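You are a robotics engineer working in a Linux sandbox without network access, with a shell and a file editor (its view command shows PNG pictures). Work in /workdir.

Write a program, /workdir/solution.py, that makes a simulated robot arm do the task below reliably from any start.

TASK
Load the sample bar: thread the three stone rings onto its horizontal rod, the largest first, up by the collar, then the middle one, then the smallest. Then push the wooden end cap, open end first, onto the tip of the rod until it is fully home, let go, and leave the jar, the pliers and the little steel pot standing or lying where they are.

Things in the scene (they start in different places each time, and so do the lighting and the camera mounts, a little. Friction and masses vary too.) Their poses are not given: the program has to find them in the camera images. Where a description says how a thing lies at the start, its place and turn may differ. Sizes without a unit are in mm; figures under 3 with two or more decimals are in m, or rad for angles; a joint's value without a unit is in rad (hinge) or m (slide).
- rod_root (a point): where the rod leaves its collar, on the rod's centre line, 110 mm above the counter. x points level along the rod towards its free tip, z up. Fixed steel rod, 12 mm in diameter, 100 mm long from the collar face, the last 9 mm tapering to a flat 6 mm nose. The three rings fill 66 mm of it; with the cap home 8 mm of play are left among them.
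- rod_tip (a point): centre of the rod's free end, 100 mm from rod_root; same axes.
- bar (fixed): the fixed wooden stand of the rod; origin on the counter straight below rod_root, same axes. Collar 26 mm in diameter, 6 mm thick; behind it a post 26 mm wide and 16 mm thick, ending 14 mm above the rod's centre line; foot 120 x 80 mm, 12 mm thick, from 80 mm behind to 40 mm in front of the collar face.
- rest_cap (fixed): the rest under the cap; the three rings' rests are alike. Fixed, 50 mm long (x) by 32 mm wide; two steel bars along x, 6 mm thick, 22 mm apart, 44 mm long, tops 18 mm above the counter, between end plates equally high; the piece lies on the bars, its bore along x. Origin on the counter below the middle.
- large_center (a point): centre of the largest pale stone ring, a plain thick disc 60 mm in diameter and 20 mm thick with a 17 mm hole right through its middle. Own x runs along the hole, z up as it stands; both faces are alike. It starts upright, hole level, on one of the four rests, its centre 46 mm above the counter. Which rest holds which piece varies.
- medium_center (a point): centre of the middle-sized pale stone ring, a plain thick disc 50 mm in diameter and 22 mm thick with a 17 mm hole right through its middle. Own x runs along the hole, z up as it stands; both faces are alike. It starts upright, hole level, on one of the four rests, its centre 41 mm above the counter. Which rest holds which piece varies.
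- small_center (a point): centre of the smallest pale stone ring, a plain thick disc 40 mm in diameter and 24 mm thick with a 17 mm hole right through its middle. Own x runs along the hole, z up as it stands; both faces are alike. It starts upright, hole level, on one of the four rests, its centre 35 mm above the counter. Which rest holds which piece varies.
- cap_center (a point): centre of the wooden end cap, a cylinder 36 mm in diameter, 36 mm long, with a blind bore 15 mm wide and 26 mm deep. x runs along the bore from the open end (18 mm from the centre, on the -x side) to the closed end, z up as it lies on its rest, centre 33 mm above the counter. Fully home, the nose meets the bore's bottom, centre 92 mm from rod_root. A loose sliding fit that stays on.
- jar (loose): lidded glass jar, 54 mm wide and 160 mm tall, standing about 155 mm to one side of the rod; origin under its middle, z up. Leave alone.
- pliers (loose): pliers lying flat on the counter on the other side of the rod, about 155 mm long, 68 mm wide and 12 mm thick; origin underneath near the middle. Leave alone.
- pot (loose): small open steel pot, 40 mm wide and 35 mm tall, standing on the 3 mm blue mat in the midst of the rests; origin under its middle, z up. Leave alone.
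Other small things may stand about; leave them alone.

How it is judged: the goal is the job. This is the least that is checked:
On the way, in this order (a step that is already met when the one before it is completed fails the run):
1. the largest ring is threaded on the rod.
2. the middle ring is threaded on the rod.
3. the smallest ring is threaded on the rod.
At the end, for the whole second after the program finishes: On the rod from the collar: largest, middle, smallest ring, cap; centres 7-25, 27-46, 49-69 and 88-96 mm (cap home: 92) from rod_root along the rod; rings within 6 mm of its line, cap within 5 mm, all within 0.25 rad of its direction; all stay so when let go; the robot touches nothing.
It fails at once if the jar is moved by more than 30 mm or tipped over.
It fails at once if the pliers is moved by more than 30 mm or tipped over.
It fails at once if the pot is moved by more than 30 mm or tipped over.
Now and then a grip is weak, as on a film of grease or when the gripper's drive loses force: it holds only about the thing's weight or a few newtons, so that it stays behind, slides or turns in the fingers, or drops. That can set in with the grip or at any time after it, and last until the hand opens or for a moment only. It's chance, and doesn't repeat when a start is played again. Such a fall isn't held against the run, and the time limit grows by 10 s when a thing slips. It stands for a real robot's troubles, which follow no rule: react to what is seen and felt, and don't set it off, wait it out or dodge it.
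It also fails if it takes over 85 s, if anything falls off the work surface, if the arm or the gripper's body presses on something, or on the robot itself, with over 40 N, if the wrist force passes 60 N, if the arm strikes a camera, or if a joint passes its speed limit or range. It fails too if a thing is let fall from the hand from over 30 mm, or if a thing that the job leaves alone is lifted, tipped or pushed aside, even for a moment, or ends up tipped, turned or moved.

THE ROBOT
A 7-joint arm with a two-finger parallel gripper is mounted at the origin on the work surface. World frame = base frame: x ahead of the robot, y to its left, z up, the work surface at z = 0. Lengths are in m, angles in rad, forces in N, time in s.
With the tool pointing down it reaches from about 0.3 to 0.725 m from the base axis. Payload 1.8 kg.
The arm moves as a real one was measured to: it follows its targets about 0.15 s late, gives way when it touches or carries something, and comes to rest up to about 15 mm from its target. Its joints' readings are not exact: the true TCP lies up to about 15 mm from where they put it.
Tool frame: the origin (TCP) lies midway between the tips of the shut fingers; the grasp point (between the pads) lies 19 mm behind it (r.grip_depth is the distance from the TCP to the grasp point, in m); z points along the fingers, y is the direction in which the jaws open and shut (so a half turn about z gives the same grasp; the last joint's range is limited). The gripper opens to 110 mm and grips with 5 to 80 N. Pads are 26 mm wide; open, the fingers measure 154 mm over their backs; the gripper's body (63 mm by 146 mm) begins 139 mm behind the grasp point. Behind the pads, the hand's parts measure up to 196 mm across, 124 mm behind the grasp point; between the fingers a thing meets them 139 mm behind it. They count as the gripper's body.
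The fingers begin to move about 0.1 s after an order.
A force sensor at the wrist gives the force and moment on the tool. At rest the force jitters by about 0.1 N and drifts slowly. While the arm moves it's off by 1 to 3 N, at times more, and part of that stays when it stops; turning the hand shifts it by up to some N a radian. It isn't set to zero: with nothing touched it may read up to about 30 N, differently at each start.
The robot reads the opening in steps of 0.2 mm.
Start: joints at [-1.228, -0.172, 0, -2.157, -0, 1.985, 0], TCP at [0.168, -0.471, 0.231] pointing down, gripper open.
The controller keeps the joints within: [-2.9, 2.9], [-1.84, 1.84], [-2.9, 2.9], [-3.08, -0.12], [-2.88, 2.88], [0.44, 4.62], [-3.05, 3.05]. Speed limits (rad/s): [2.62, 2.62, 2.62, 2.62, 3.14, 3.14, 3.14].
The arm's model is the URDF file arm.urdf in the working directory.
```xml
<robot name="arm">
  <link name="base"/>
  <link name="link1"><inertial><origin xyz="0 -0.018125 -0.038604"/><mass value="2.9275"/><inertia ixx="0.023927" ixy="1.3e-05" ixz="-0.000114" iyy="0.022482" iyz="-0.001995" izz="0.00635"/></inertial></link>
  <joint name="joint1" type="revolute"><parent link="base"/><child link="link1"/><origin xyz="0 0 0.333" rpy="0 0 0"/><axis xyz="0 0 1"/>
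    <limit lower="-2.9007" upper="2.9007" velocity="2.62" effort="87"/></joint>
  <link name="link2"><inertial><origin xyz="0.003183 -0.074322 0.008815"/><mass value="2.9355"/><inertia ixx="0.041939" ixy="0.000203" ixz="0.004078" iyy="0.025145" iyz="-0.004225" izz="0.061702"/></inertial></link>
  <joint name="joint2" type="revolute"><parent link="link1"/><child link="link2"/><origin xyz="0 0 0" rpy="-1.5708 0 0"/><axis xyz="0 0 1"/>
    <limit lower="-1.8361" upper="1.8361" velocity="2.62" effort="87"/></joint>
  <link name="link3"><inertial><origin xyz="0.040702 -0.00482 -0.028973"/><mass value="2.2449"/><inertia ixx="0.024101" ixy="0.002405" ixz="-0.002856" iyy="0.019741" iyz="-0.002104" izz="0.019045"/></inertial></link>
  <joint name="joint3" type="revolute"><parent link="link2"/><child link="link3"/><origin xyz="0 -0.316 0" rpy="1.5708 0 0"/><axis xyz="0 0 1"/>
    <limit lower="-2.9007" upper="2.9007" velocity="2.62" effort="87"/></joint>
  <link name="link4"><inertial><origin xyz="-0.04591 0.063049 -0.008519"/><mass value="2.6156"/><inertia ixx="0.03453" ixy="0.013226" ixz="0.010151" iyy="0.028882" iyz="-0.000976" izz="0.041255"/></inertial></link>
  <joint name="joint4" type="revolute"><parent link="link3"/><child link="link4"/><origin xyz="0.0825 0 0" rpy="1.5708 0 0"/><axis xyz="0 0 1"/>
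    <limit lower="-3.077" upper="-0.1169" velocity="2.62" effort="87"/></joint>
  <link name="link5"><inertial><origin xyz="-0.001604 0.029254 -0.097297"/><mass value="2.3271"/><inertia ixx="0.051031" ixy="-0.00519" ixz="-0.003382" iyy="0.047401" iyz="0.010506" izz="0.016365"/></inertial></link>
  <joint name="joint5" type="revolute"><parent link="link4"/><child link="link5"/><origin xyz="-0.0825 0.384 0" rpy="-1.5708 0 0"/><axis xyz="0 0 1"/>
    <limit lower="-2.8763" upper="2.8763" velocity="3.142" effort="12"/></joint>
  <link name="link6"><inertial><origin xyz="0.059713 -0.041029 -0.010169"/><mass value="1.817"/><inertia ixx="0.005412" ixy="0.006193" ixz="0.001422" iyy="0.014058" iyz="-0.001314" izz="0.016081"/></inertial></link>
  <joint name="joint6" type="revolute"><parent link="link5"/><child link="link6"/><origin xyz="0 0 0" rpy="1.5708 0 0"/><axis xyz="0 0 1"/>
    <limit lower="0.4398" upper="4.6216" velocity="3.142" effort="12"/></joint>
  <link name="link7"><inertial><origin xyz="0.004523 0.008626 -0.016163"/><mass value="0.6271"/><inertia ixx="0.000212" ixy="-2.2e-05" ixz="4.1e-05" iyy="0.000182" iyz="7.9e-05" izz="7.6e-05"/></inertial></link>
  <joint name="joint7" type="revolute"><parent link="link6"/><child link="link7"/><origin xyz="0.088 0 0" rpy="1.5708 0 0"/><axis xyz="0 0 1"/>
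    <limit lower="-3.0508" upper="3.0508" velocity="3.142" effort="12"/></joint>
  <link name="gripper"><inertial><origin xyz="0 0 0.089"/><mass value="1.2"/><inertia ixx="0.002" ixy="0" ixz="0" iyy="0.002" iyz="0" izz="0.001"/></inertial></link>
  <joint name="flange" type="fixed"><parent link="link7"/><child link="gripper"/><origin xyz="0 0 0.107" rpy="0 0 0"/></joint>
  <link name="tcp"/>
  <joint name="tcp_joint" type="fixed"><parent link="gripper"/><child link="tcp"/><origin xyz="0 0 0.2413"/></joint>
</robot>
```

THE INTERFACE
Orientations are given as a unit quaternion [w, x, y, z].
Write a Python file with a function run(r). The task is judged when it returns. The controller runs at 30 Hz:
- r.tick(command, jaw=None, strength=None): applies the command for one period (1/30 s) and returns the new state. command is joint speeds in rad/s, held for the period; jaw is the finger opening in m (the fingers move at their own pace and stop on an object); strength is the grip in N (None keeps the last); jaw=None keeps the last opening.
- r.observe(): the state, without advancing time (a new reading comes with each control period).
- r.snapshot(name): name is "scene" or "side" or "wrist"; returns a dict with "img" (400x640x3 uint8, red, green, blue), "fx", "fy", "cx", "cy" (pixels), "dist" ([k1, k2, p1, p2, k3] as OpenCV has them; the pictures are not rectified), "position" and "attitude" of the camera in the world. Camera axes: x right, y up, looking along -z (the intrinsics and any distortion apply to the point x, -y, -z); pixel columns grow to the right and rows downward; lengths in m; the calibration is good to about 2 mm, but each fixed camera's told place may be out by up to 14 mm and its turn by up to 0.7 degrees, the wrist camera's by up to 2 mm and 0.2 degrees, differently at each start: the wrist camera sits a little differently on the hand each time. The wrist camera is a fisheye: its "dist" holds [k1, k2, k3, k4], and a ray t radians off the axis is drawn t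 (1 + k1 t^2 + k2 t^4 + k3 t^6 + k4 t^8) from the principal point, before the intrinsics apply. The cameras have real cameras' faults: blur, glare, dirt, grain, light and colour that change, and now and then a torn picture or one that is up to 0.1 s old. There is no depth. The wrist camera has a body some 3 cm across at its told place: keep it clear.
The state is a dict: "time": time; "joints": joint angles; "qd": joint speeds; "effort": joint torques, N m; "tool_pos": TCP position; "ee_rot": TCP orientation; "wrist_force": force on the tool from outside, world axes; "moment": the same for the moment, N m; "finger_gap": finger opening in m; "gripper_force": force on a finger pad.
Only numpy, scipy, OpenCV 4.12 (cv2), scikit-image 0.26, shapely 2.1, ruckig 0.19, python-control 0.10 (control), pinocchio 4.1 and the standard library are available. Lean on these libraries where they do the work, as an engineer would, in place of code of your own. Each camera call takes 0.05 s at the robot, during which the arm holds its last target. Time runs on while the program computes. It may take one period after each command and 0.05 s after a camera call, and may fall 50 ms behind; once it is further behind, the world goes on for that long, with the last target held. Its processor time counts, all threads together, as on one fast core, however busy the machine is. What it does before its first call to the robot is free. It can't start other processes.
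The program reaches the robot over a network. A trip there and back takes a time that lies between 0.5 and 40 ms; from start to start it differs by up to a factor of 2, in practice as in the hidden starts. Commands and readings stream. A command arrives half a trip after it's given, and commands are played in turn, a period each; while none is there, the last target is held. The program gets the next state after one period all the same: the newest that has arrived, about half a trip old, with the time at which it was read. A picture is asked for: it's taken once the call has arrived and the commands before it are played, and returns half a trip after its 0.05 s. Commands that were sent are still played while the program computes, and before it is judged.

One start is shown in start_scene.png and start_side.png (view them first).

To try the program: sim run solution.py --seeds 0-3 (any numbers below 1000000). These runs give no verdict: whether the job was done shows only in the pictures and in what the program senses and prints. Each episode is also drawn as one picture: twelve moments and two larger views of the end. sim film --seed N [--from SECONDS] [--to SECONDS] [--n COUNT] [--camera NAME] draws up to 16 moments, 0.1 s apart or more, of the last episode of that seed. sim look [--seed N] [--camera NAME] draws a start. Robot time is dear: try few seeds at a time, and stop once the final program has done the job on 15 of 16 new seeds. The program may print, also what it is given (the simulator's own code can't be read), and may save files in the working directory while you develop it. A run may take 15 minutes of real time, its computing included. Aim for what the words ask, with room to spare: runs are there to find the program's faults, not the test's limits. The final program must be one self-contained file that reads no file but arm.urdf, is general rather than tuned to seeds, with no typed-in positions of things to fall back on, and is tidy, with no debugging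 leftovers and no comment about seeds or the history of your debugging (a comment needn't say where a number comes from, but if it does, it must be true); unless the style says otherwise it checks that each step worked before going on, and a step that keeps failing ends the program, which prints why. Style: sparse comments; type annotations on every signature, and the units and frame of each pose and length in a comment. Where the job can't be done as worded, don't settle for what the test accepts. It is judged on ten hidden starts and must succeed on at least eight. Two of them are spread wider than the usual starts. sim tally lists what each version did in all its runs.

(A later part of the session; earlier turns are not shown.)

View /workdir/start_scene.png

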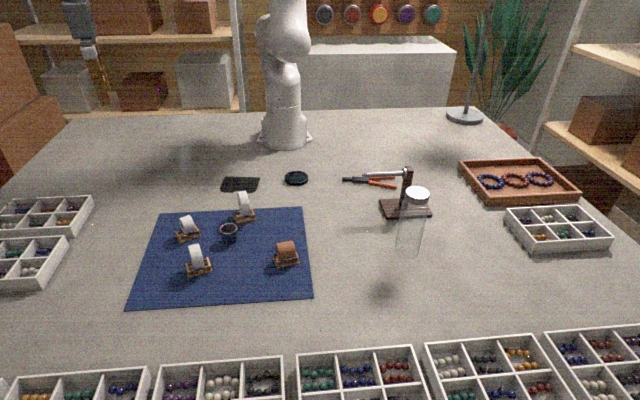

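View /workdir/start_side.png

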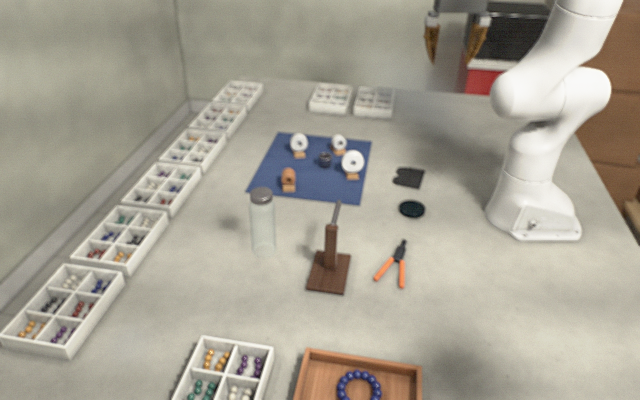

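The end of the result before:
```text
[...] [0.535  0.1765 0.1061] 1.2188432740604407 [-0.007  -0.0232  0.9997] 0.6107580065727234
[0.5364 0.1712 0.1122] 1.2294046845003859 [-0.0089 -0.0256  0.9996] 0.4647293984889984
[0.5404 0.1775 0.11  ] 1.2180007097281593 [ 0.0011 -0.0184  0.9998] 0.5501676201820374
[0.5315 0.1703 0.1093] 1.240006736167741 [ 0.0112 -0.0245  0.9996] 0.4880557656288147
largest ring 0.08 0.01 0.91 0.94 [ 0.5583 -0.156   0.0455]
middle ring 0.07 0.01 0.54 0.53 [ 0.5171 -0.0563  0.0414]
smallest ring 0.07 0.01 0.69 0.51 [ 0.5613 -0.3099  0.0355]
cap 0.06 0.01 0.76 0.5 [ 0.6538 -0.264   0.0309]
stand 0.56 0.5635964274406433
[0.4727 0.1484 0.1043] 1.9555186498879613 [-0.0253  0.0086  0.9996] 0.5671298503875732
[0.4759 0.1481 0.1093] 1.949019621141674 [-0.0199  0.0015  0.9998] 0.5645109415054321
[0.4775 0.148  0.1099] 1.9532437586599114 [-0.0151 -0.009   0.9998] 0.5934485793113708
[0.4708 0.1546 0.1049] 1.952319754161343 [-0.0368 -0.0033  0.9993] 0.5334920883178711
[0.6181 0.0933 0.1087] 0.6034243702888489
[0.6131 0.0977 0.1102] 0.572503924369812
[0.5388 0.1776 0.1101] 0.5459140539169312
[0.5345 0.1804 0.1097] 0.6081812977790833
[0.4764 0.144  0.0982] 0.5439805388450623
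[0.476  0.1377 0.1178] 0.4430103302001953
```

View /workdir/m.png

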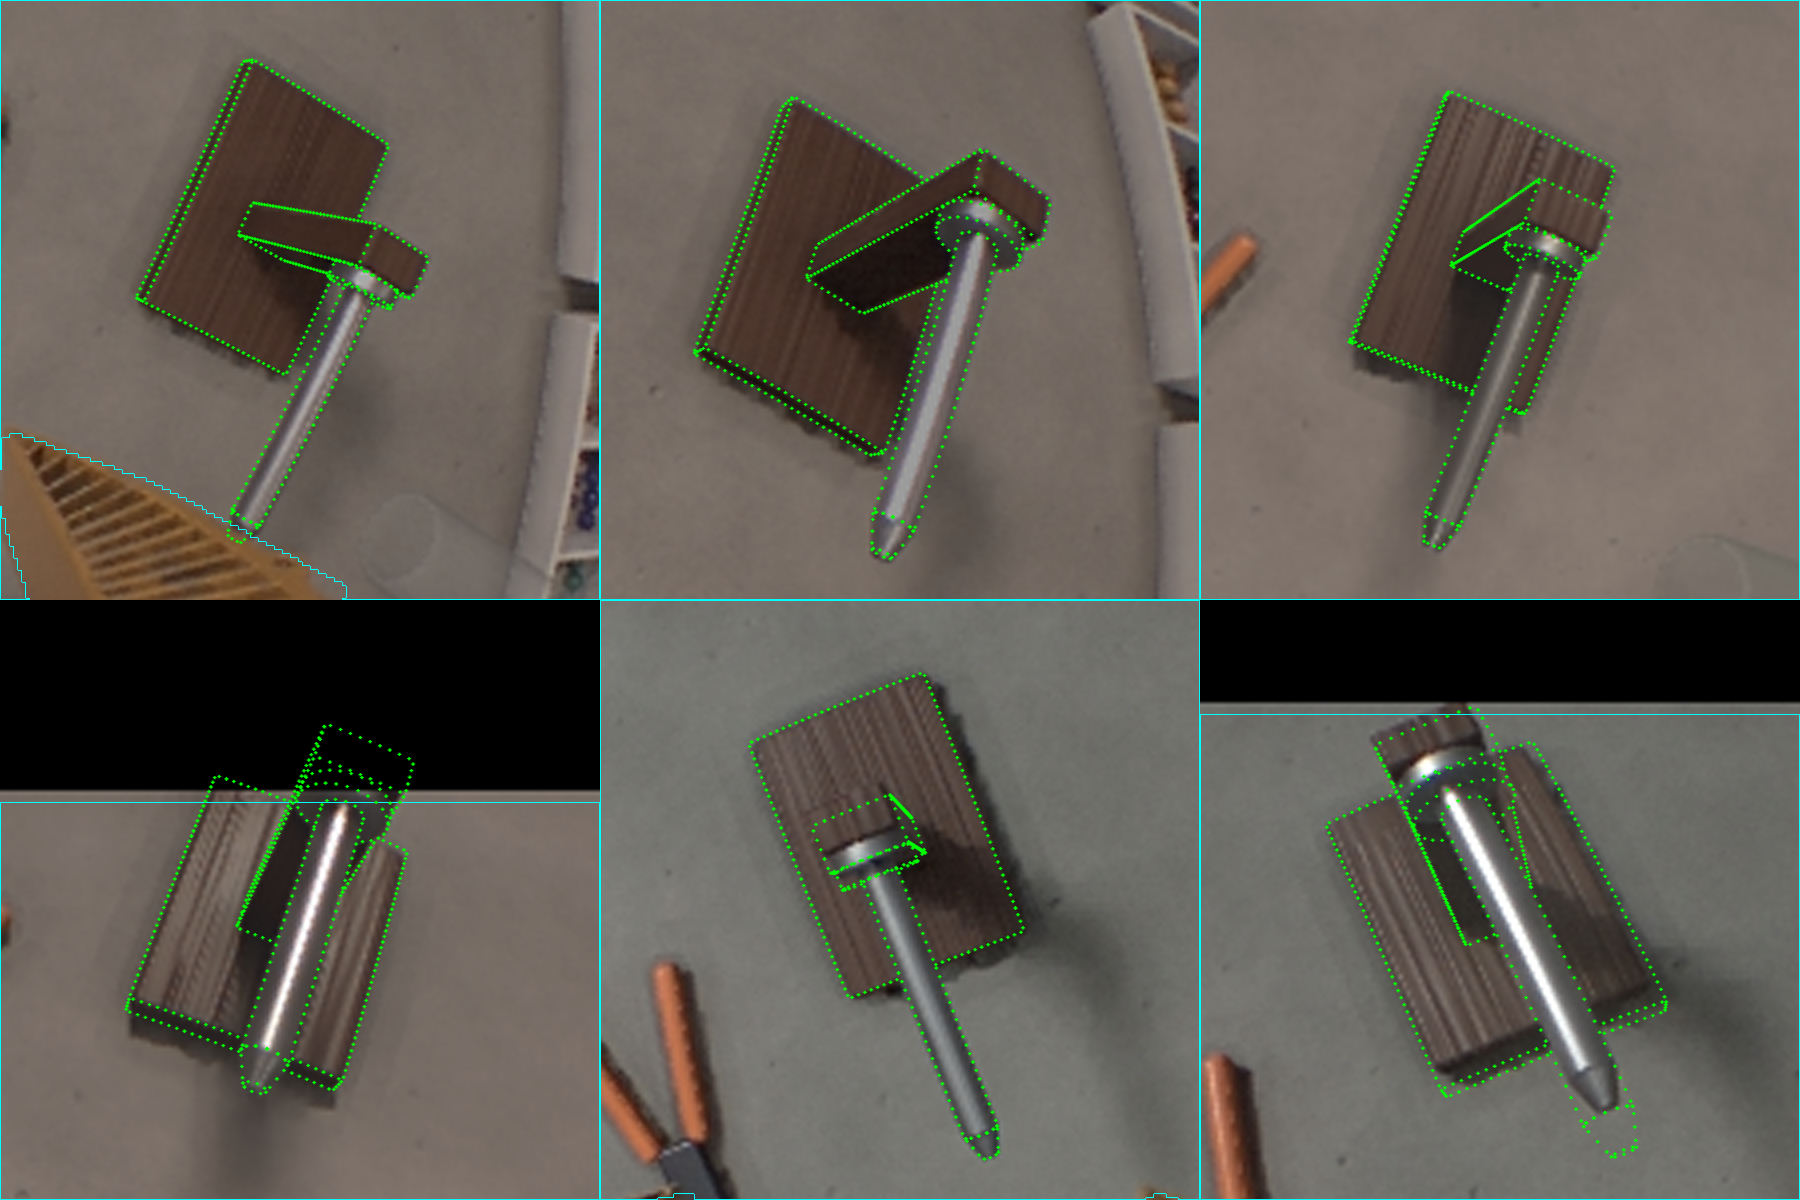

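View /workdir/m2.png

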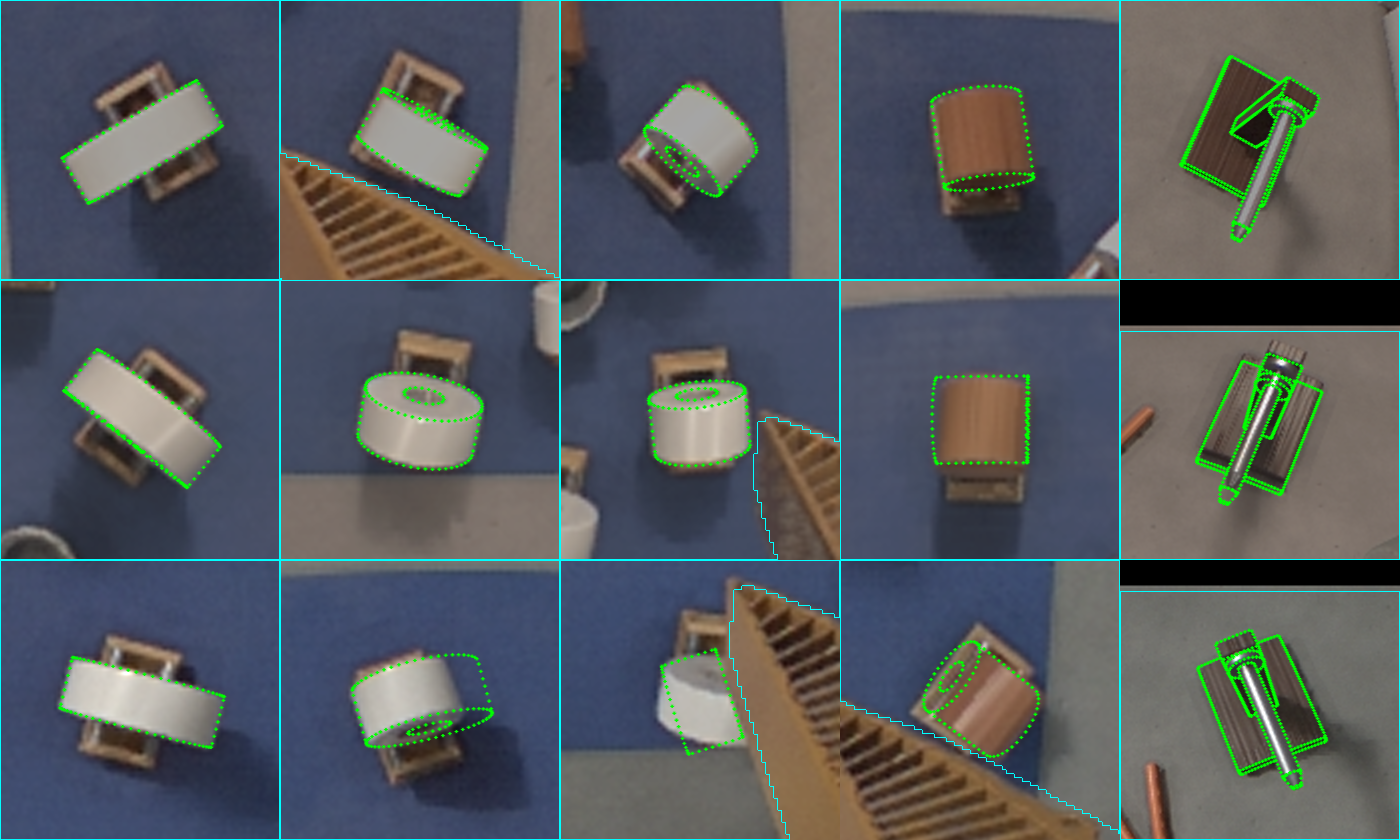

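```bash
cd /workdir; cat > src/p2.py <<'E'
import pickle,time
def run(r):
    arm=Arm(r); shots=[]; log=[]
    tick=r.tick
    class R:
        def tick(s,*a):
            st=r.tick(*a); log.append((arm.pose.copy(),arm.target.copy(),arm.plan[-2].copy(),st)); return st
    arm.robot=R()
    def look(tag):
        arm.settle(.003)
        d=r.snapshot('wrist'); d['state']=r.observe(); d['tag']=tag; shots.append(d)
        return View(d,Pose(*arm.hand(d['state']['joints'])),d['state']['finger_gap'])
    def at(p,off,pitch=0): return np.r_[p.position+turn(p.yaw)@off,p.yaw,pitch]
    try:
        h=np.pi/2
        arm.move(np.array([.53,-.29,.22,h,0]),speed=.6); v=look('survey')
        P={}
        for pc in PIECES:
            m=find_piece(v,pc,pc.rest_height,[turn(a) for a in np.arange(0,np.pi,np.pi/12)],lambda p:all(np.linalg.norm(p-q.position)>.045 for q in P.values()))
            b=max((fit([v],pc.shape+pc.rest,Pose(m.pose.position,turn((m.pose.yaw+a)%np.pi)),[.01,.01,.005,1e-4,.01,.3]) for a in ((0,h) if pc is CAP else (0,))),key=lambda m:m.score)
            P[pc]=b.pose; print(pc.name,m.score,b.score,b.pose.position,b.pose.yaw)
        arm.move(np.array([.53,.12,.22,h,0])); v=look('stand0'); m=find_stand(v); S=m.pose; print(m.score,S.position,S.yaw)
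        for off in ([0,0,.07],[0,.07,.09],[0,-.07,.09],[-.04,0,0]):
            arm.move(at(S,off)); look('stand')
        arm.move(at(S,[-.04,0,.05]))
        for pc in PIECES[::-1]:
            arm.move(at(P[pc],[0,0,.13-pc.rest_height])); v=look('hover '+pc.name)
            P[pc]=fit([v],pc.shape,P[pc],[.01,.01,.003,1e-4,.01,.1],reach=10).pose
        pc=RINGS[0]; arm.jaw=.085
        arm.move(at(P[pc],[0,0,.04]),speed=.25); v=look('low'); P[pc]=fit([v],pc.shape,P[pc],[.01,.01,.003,1e-4,.01,.1]).pose
        arm.move(at(P[pc],[0,0,0]),speed=.2); look('around'); arm.jaw=0.0; arm.strength=40; arm.hold(1,False); look('closed')
        arm.move(at(P[pc],[0,0,.1]),speed=.25); look('lifted')
        arm.move(at(S,[-.04,0,.02]),at(S,[-.03,0,0])); look('pre')
    finally:
        pickle.dump((log,shots,P,S) and (log,shots,{k.name:(p.position,p.rotation) for k,p in [*P.items()]},(S.position,S.rotation)),open(f'data/p2_{time.time_ns()}.pkl','wb'))
E
cat src/a_head.py src/b_arm.py src/c_vision.py src/p2.py > probe2.py; sim run probe2.py --seeds 3-5
```

```text
seed 3: ran (24.12 s, 0.79 s of it while the program computed)
  peaks (forces smoothed over 0.04 s; joint_speed as a share of its limit): {'wrist_N': 3.33, 'joint_speed': 0.64}
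  printed:
    largest ring 0.9972277609088491 0.7312682271003723 [ 0.51194502 -0.23522259  0.0474774 ] 1.5225820810643163
    middle ring 0.6668321725842036 0.36419478058815 [ 0.61825213 -0.18971068  0.03768221] 0.590525343387444
    smallest ring 0.39537931504094453 0.4518752694129944 [ 0.45456631 -0.02921534  0.0364632 ] 2.012821827875233
    cap 0.8581497389162476 0.59928959608078 [ 0.52687304 -0.12127714  0.03179913] 0.8706128822332668
    0.5930994153022766 [0.49897378 0.16233482 0.11104166] 1.6359288834278025
seed 4: ran (23.48 s, 0.65 s of it while the program computed)
  peaks (forces smoothed over 0.04 s; joint_speed as a share of its limit): {'wrist_N': 3.62, 'joint_speed': 0.57}
  printed:
    largest ring 0.9930437524707688 0.7965161800384521 [ 0.61358629 -0.11114093  0.04213618] 1.2990380785590934
    middle ring 0.932077232916736 0.7153617739677429 [ 0.49234851 -0.10526165  0.0357382 ] 1.4980715834530112
    smallest ring 0.7221101502203183 0.7160487174987793 [ 0.45799086 -0.19191678  0.03467724] 1.154032427773508
    cap 0.8928420374693538 0.7047733664512634 [ 0.54898597 -0.25871818  0.03325729] 1.9247194248819794
    0.45461779832839966 [0.52391003 0.20749531 0.10627238] 1.2072993217304864
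seed 5: ran (23.87 s, 0.78 s of it while the program computed)
  peaks (forces smoothed over 0.04 s; joint_speed as a share of its limit): {'wrist_N': 3.2, 'joint_speed': 0.64}
  printed:
    largest ring 0.807656150687331 0.7911848425865173 [ 0.55176759 -0.22505186  0.04927737] 0.6481620655556272
    middle ring 0.7263974083574817 0.6334153413772583 [ 0.62035612 -0.03792366  0.03536897] 1.572508166006572
    smallest ring 0.8921970923538415 0.5776225924491882 [ 0.54004445 -0.11588586  0.03317637] 2.3218909965875696
    cap 0.9068710402826096 0.5772778391838074 [ 0.43264078 -0.18264501  0.03320657] 1.2310208892428178
    0.5978796482086182 [0.5189719  0.16995419 0.1029361 ] 1.3820326468424764
seed 3 drawn, picture: /workdir/pics/film_7_3.png
seed 4 drawn, picture: /workdir/pics/film_7_4.png
seed 5 drawn, picture: /workdir/pics/film_7_5.png
3 run
```

```bash
cd /workdir; cat > t3.py <<'E'
exec(open('dev.py').read())
import matplotlib; matplotlib.use('Agg'); import matplotlib.pyplot as plt
ims=[];S0=[]
for f in sorted(glob.glob('data/p2*')):
    log,shots,P,S=pickle.load(open(f,'rb'))
    W={d['tag']:mkview(d) for d in shots}
    S0+=[W['survey'].raw[...,::-1],W['stand0'].raw[...,::-1]]
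    for pc in PIECES: ims.append(draw(W['hover '+pc.name],[([],0)][:0],centre=P[pc.name][0],half=45,z=4,mask=False))
    for k in ('low','closed','lifted','pre'): ims.append(draw(W[k],[],centre=W[k].hand.world([.01,0,0]),half=60,z=3))
cv2.imwrite('m.png',grid(ims,4)); cv2.imwrite('m2.png',grid(S0,2))
t=np.array([l[3]['time'] for l in log]); q=np.array([l[3]['joints'] for l in log]); ref=np.array([l[2] for l in log])
class Rb:
    grip_depth=.0189
    def observe(s): return log[0][3]
a=Arm(Rb()); p=np.array([a.hand(x)[0] for x in q]); pr=np.array([a.hand(x)[0] for x in ref])
fig,ax=plt.subplots(5,1,figsize=(16,12)); ax[0].plot(t[2:],(p[2:]-pr[:-2])*1e3); ax[0].set_ylim(-6,6); ax[1].plot(t[2:],q[2:]-ref[:-2]);ax[1].set_ylim(-.02,.02); ax[2].plot(t,[l[3]['wrist_force']-log[0][3]['wrist_force'] for l in log]); ax[3].plot(t,[[l[3]['finger_gap']*1e3,l[3]['gripper_force']] for l in log]); ax[4].plot(t,pr)
for x in ax: x.grid()
plt.tight_layout(); plt.savefig('p.png'); print([round(l[3]['finger_gap']*1e3,1) for l in log[-170:-60]])
E
python3 t3.py
```

View /workdir/m.png

View /workdir/m2.png

View /workdir/p.png

```text
[85.3, 85.1, 85.1, 85.1, 85.1, 85.1, 85.1, 85.1, 85.1, 85.1, 85.1, 85.1, 85.1, 85.1, 85.1, 85.1, 85.1, 85.1, 85.1, 85.1, 85.1, 85.1, 85.1, 85.1, 85.1, 85.1, 85.1, 85.1, 85.1, 85.1, 85.1, 85.1, 85.1, 85.1, 85.1, 85.1, 85.1, 85.1, 85.1, 85.1, 85.1, 85.1, 85.1, 85.1, 85.1, 85.1, 85.1, 85.1, 85.1, 85.1, 85.1, 85.1, 85.1, 85.1, 85.1, 80.2, 70.7, 59.1, 57.2, 57.2, 57.2, 57.2, 57.2, 57.2, 57.2, 57.2, 57.2, 57.2, 57.2, 57.2, 57.2, 57.2, 57.2, 57.2, 57.2, 57.2, 57.2, 57.2, 57.2, 57.2, 57.2, 57.2, 57.2, 57.2, 57.2, 57.2, 57.2, 57.2, 57.2, 57.2, 57.2, 57.2, 57.2, 57.2, 57.2, 57.2, 57.2, 57.2, 57.2, 57.2, 57.2, 57.2, 57.2, 57.2, 57.2, 57.2, 57.2, 57.2, 57.2, 57.2]
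```

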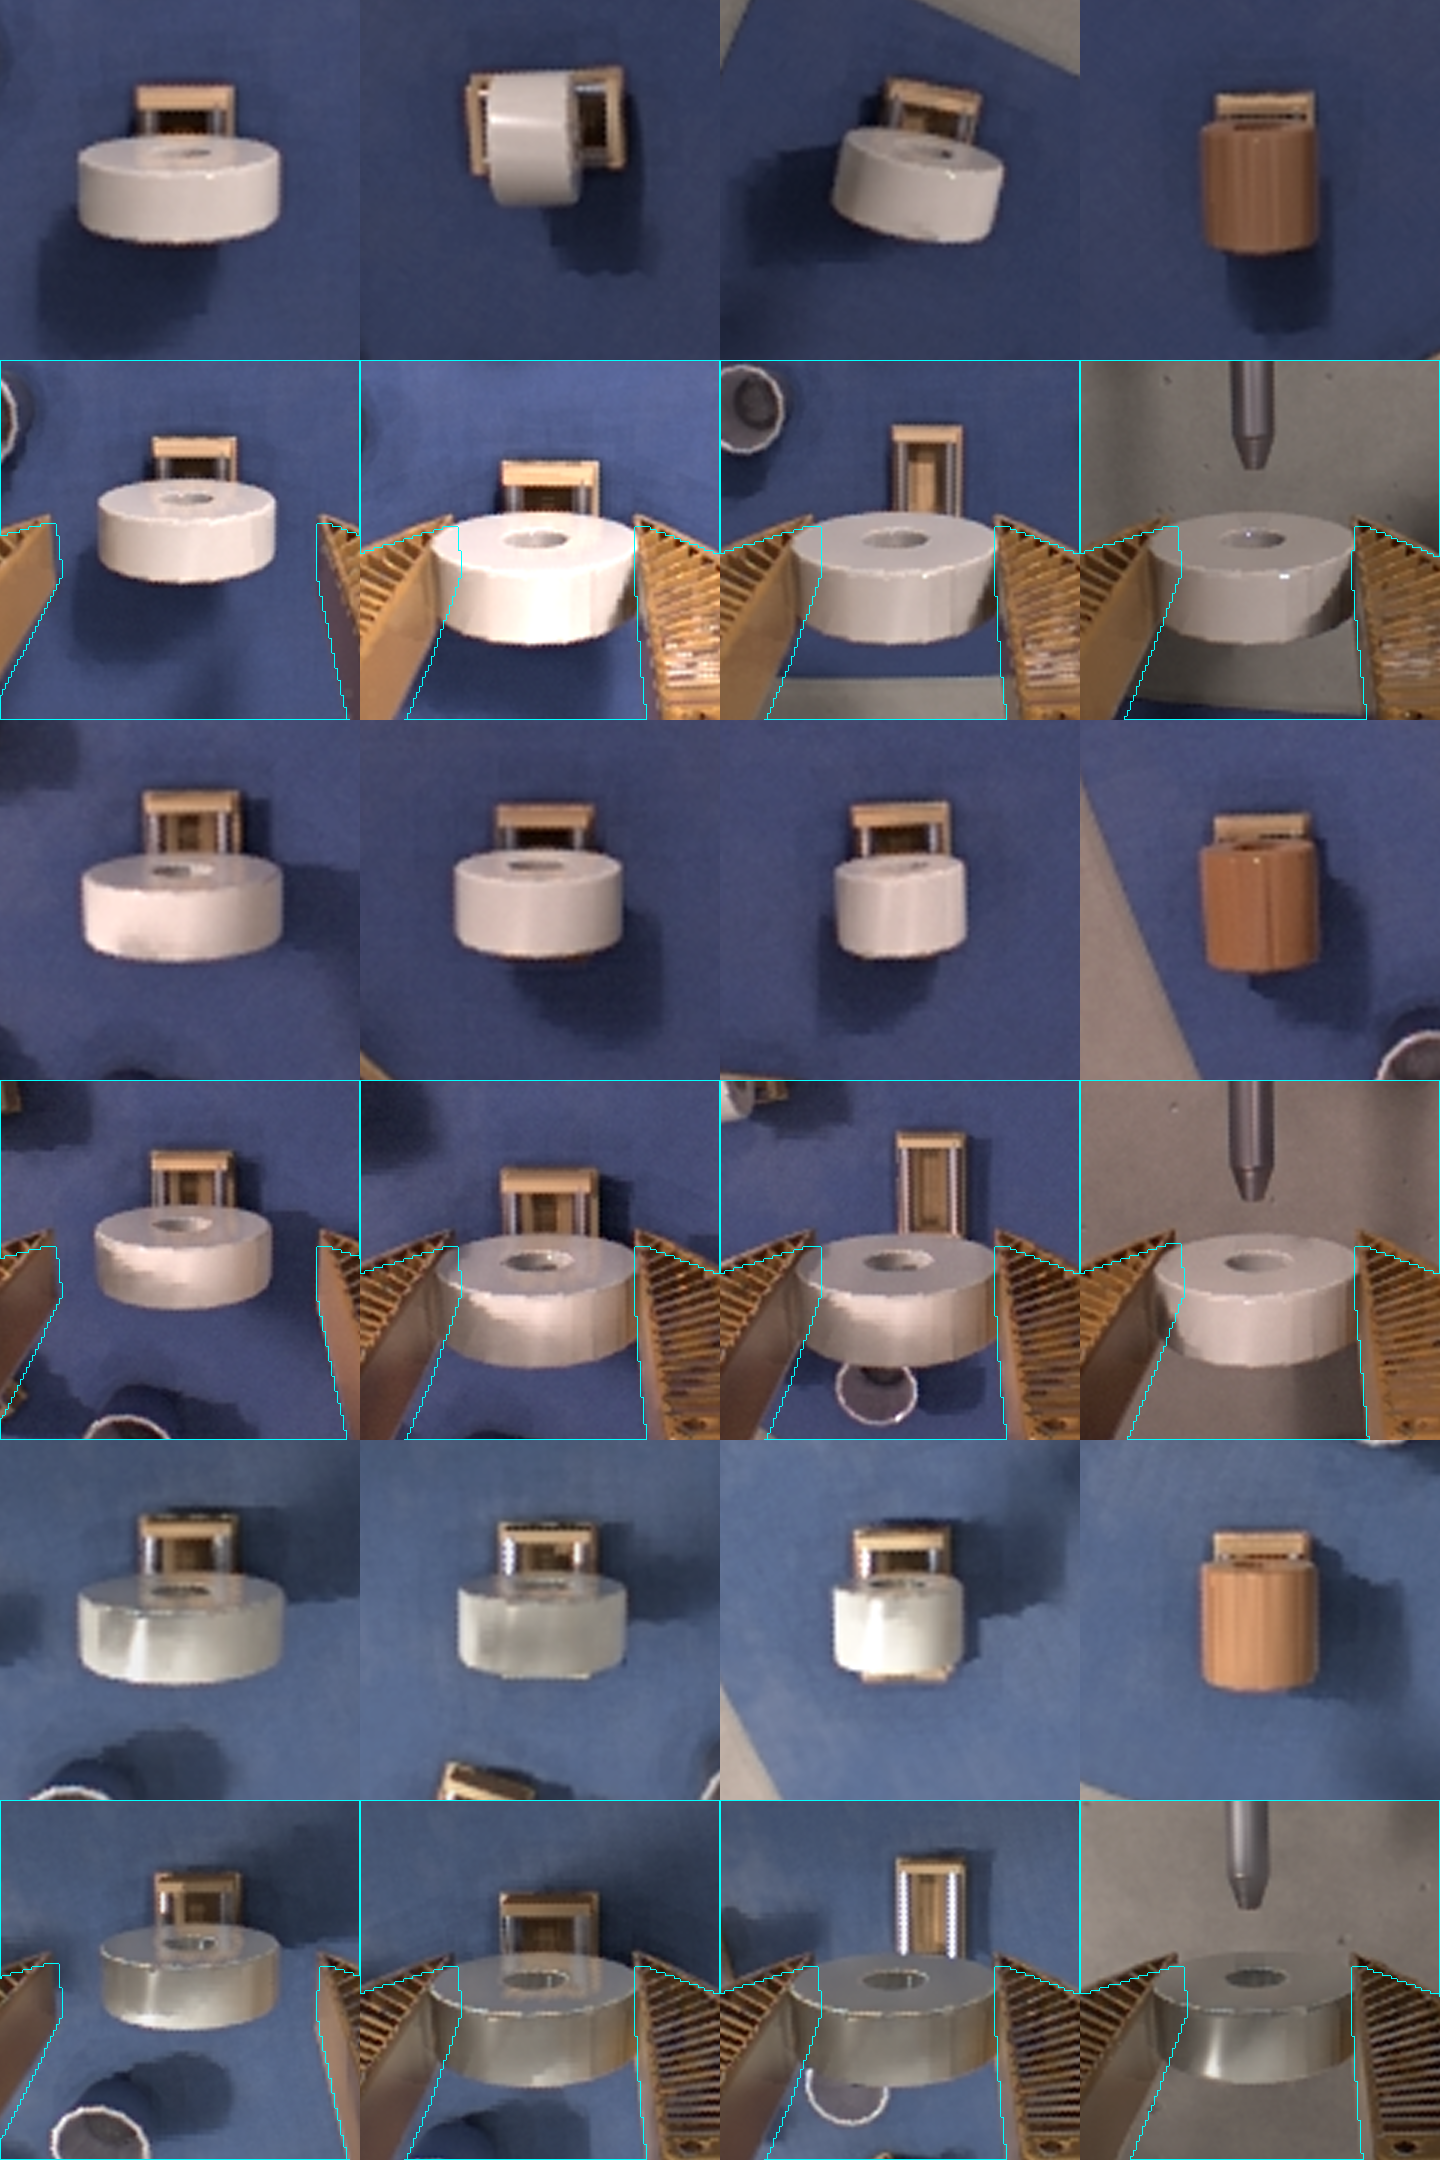

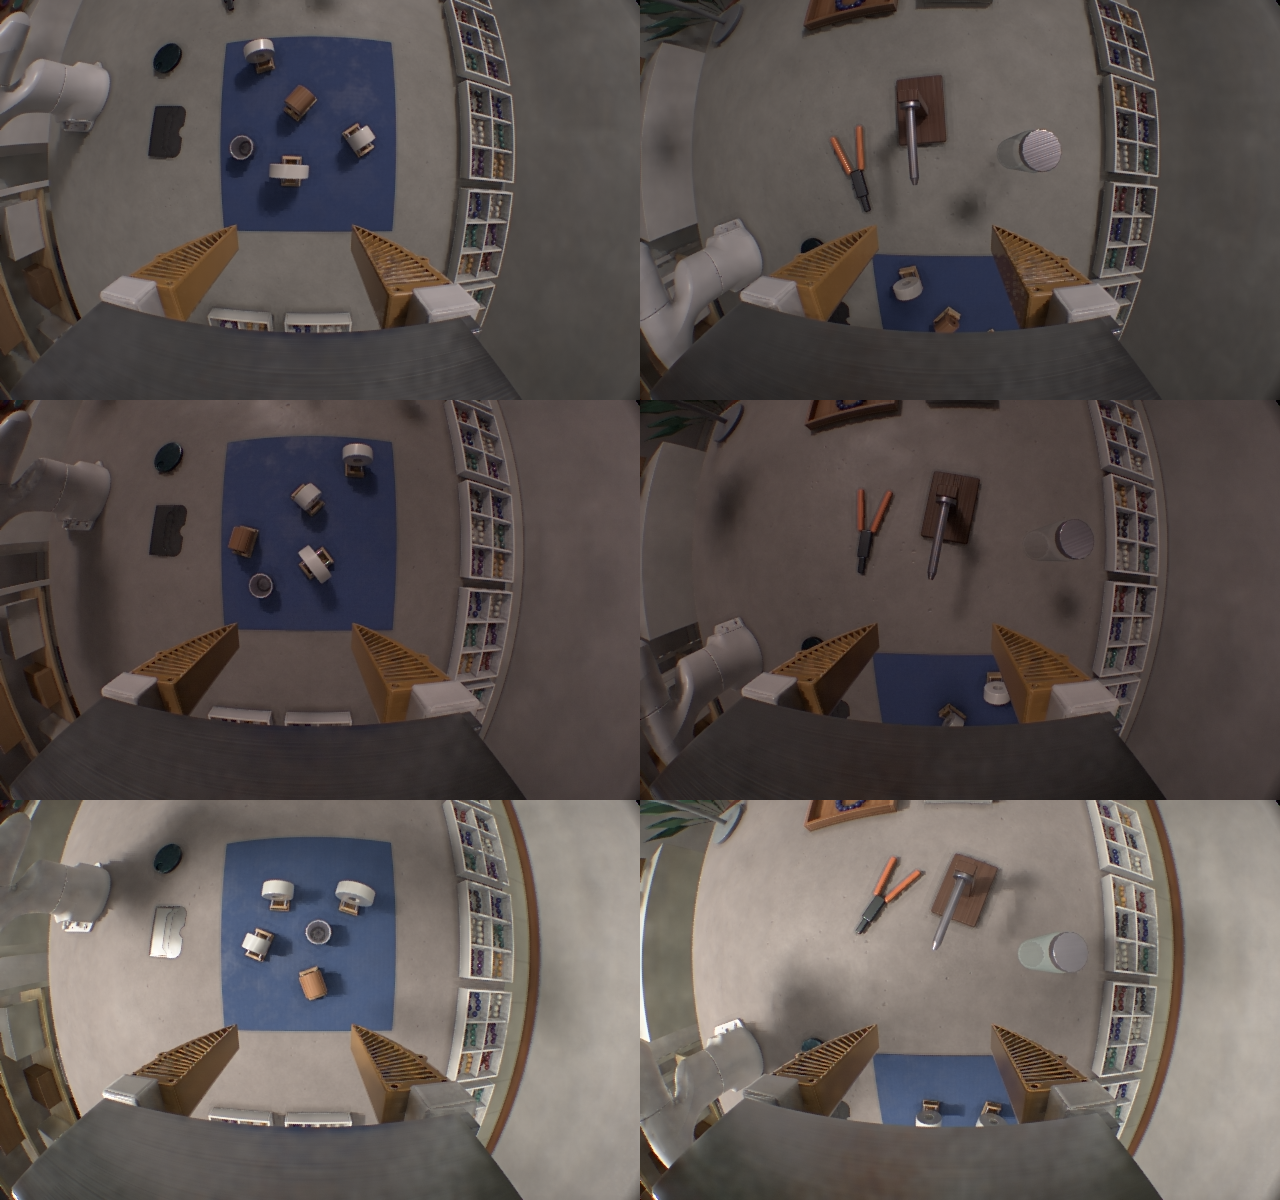

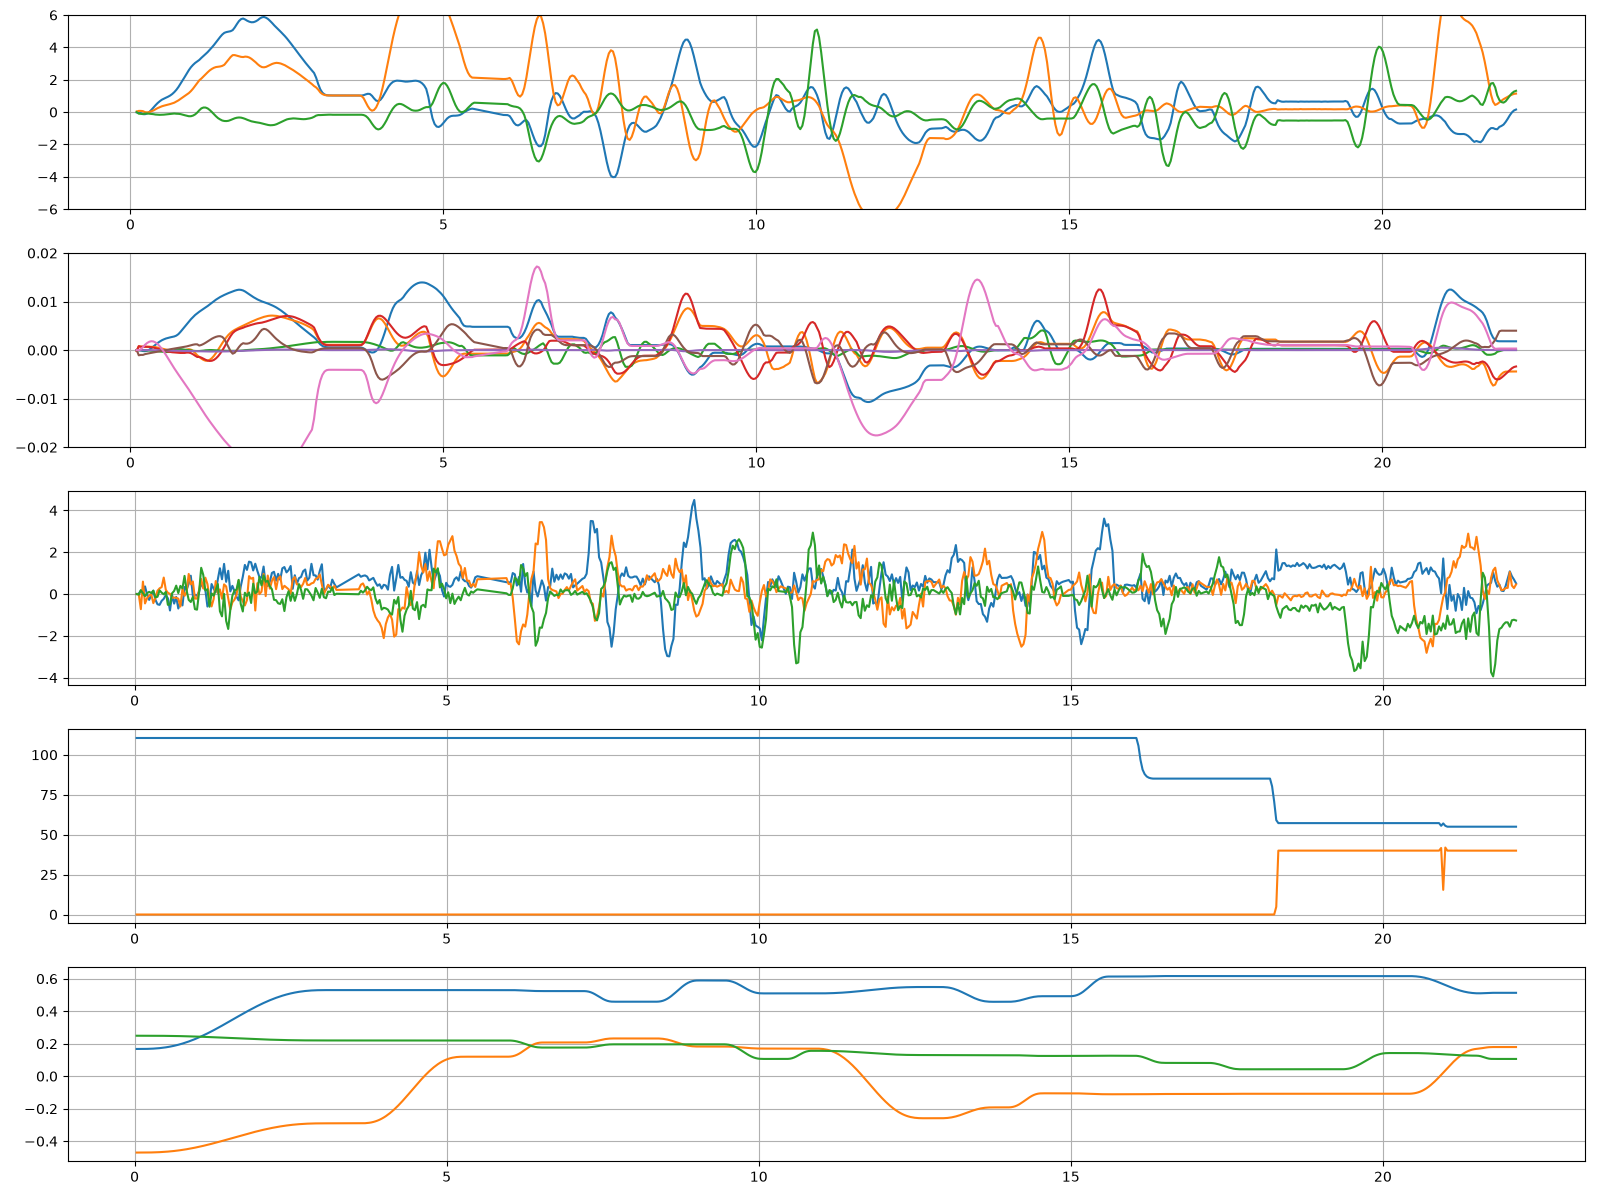

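```bash
cd /workdir; cat > t4.py <<'E'
exec(open('dev.py').read())
from scipy.optimize import least_squares
class Rb:
    grip_depth=.0189
    def observe(s): return log[0][3]
def corr(v,shape,pose):
    pts,pix,st=v.outline(shape,pose,.002); k=v.sees(pix); pts,pix,st=pts[k],pix[k],st[k]; n=normals_of(st)
    o,c=v.edges_near(pix,n,3); s=c*np.exp(-.5*(o/.8)**2); b=s.argmax(1); i=np.arange(len(b)); w=s[i,b]*np.linalg.norm(st,axis=1)/2; k=w>.2
    return pose.local(pts)[k],(pix+n*o[i,b][:,None])[k],n[k],np.sqrt(w[k])
def fits(v,S):
    return max((fit([v],STAND,S.compose(Pose(np.array([d,0,0]),np.eye(3))),[.008,.008,.008,.02,.02,.05],reach=7) for d in (-.012,-.006,0,.006,.012)),key=lambda m:m.score)
ims=[]
for f in sorted(glob.glob('data/p2*')):
    log,shots,P,S=pickle.load(open(f,'rb')); arm=Arm(Rb()); S=Pose(*S); obs=[]; objs=[S]
    V=[mkview(d) for d in shots]; mount=V[0].hand.relative(V[0].camera)
    for d,v in zip(shots,V):
        if d['tag'].startswith('stand') or d['tag']=='pre':
            m=fits(v,S); S=m.pose; print(d['tag'],m.pose.position*1e3,round(m.pose.yaw,4),m.pose.rotation[2,:2],round(m.score,2)); obs.append((0,d,v,corr(v,STAND,m.pose)))
            ims.append(draw(v,[(STAND,m.pose)],centre=m.pose.world([.08,0,-.02]),half=90,z=2))
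    for pc in PIECES:
        objs.append(Pose(*P[pc.name]))
        for d,v in zip(shots,V):
            if d['tag'] in('survey','hover '+pc.name) or (pc is RINGS[0] and d['tag'] in ('low','around')):
                m=fit([v],pc.shape,objs[-1],[.01,.01,.01,1e-4,.02,.1],reach=8); print(pc.name,d['tag'],m.pose.position*1e3,round(m.pose.yaw,3),round(m.score,2))
                if m.score>.55: obs.append((len(objs)-1,d,v,corr(v,pc.shape,m.pose)))
    H=[.11]+[p.rest_height for p in PIECES]
    def res(x,sj,parts=False):
        out=[]
        for k,d,v,(pts,tg,n,w) in obs:
            v.camera=Pose(*arm.hand(d['state']['joints']+x[:7])).compose(Pose(mount.position+x[7:10],mount.rotation@pin.exp3(x[10:13])))
            o=x[13+3*k:16+3*k]; pose=Pose(np.r_[objs[k].position[:2]+o[:2],H[k]],turn(objs[k].yaw+o[2]))
            out.append(((v.project(pose.world(pts))-tg)*n).sum(1)*w)
        if parts: return out
        return np.r_[np.concatenate(out),x[:7]/sj,x[7:10]/.0005,x[10:13]/.001,x[13:]]
    for sj in (1e-6,.005):
        s=least_squares(res,np.zeros(28),args=(sj,),x_scale=.01); print(s.x[:13]*1e3,np.array([np.sqrt((r**2).mean()) for r in res(s.x,sj,True)]).round(2))
cv2.imwrite('m.png',grid(ims,6))
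E
python3 t4.py
```

View /workdir/m.png

```text
stand0 [499.069  162.4688 111.6442] 1.6386 [-0.0257 -0.0177] 0.6
stand [499.0243 164.8742 110.4986] 1.6357 [-0.0196 -0.0178] 0.63
stand [500.6276 164.4161 112.9326] 1.6349 [-0.0225 -0.0068] 0.56
stand [498.7069 162.9661 111.2735] 1.6381 [-0.0208 -0.0274] 0.59
stand [497.4253 167.2422 113.7882] 1.6439 [-0.0277 -0.0145] 0.61
pre [498.6519 159.3108 118.3933] 1.6418 [0.006 0.001] 0.61
largest ring survey [ 511.6702 -235.3281   46.3373] 1.521 0.94
largest ring hover largest ring [ 513.489  -232.8673   45.9753] 1.537 0.81
largest ring low [ 514.0046 -230.9907   47.0083] 1.539 0.81
largest ring around [ 514.3755 -229.4882   48.0427] 1.539 0.8
middle ring survey [ 619.6629 -186.7156   22.7514] 0.616 0.59
middle ring hover middle ring [ 622.1029 -189.5422   52.0566] 0.495 0.35
smallest ring survey [455.5679 -31.9656  41.852 ] 1.863 0.4
smallest ring hover smallest ring [460.6049 -30.2412  33.2498] 1.878 0.5
cap survey [ 526.9415 -119.7507   27.0406] 0.883 0.76
cap hover cap [ 530.431  -116.8418   31.3412] 0.895 0.65
[ -0.       0.      -0.      -0.       0.0001  -0.       0.      -3.4111  -4.2848  -2.2907  15.29   -12.4877   7.9143] [0.47 0.59 0.62 0.47 1.26 1.72 1.32 0.69 0.48 0.94 0.59 1.09 0.69]
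[ -0.0019  -2.5444   2.8392  -4.088   17.7146 -12.2656  -1.9305  -0.7229   0.0073  -2.4992   2.7283   2.6618   0.5079] [0.33 0.55 0.39 0.5  1.08 1.81 0.28 0.41 0.44 0.55 0.62 0.27 0.36]
stand0 [519.098  170.3285 102.153 ] 1.3861 [-0.0091 -0.0175] 0.61
stand [519.4265 171.3212 110.6409] 1.3911 [-0.0128 -0.0284] 0.62
stand [520.5267 171.3914 113.8807] 1.3874 [-0.0169 -0.0195] 0.72
stand [517.3154 170.1074 105.9104] 1.3828 [-0.0114 -0.0097] 0.66
stand [517.4861 173.9298 112.0557] 1.3917 [-0.019 -0.026] 0.61
pre [517.6416 173.9625 111.4802] 1.3909 [-0.0172 -0.021 ] 0.6
largest ring survey [ 551.3977 -225.4388   44.4414] 0.648 0.96
largest ring hover largest ring [ 553.5367 -222.5999   45.4099] 0.655 0.85
largest ring low [ 553.8054 -220.8597   45.9602] 0.654 0.84
largest ring around [ 554.0555 -219.2485   46.8378] 0.658 0.8
middle ring survey [621.9751 -34.592   27.7274] 1.571 0.81
middle ring hover middle ring [624.0835 -37.0291  35.6785] 1.565 0.83
smallest ring survey [ 540.0323 -114.6416   27.8551] 2.357 0.72
smallest ring hover smallest ring [ 543.7278 -113.421    31.7087] 2.411 0.72
cap survey [ 432.7312 -182.9788   33.8289] 1.25 0.65
cap hover cap [ 435.7469 -178.5776   33.7335] 1.261 0.69
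[  0.       0.      -0.      -0.       0.0001  -0.       0.      -4.658   -7.0787  -0.7195  17.9049 -17.3474   7.306 ] [0.63 0.6  0.83 0.54 0.76 0.53 1.01 0.39 0.3  0.49 1.1  0.67 0.66 0.53 1.02 0.5 ]
[ 0.0009 -0.0606 -5.3678 -5.274  24.6626 -2.1738 -6.3065 -0.8937 -0.374   0.3727  1.4101 -2.8114 -1.1137] [0.46 0.38 0.24 0.53 0.43 0.4  0.14 0.34 0.35 0.43 0.3  0.43 0.31 0.37 0.34 0.3 ]
stand0 [523.9704 207.5043 106.9115] 1.2096 [-0.0124 -0.0193] 0.47
stand [524.6211 210.2057 110.357 ] 1.2162 [-0.0108 -0.0265] 0.58
stand [526.4294 210.3107 112.0308] 1.2204 [-0.008  -0.0244] 0.63
stand [523.2241 208.8124 106.3039] 1.2163 [-0.0177 -0.0239] 0.61
stand [522.6858 212.8684 111.014 ] 1.2189 [-0.0128 -0.0246] 0.56
pre [522.7265 212.7828 110.8788] 1.2176 [-0.0086 -0.0249] 0.56
largest ring survey [ 614.2843 -110.2626   38.0909] 1.305 0.89
largest ring hover largest ring [ 616.6781 -109.0765   44.0779] 1.3 0.79
largest ring low [ 616.588  -107.9526   43.5032] 1.306 0.72
largest ring around [ 616.8315 -105.8999   46.3364] 1.306 0.76
middle ring survey [ 491.5429 -103.9434   30.4894] 1.494 0.8
middle ring hover middle ring [ 496.6128 -102.6114   36.2507] 1.48 0.77
smallest ring survey [ 458.0658 -192.2789   35.8688] 1.159 0.9
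smallest ring hover smallest ring [ 459.6613 -187.8503   32.5634] 1.128 0.75
cap survey [ 547.8751 -255.4869   34.7524] 1.931 0.77
cap hover cap [ 550.0304 -253.6929   33.2185] 1.931 0.74
[  0.       0.      -0.      -0.       0.0001  -0.       0.      -2.1911  -9.0071   0.8615  17.3624 -18.4271  12.3542] [0.53 0.6  1.   0.5  0.78 0.75 1.23 0.38 0.35 0.68 0.86 0.56 0.69 0.5  0.46 0.37]
[ 0.0002  2.7007 -0.3744 -0.7823 25.8387 -4.4584 -3.6225  0.3911 -1.1618  0.7135  1.3611 -2.0843 -0.985 ] [0.27 0.25 0.25 0.39 0.32 0.33 0.3  0.3  0.37 0.44 0.29 0.3  0.17 0.24 0.33 0.31]
```

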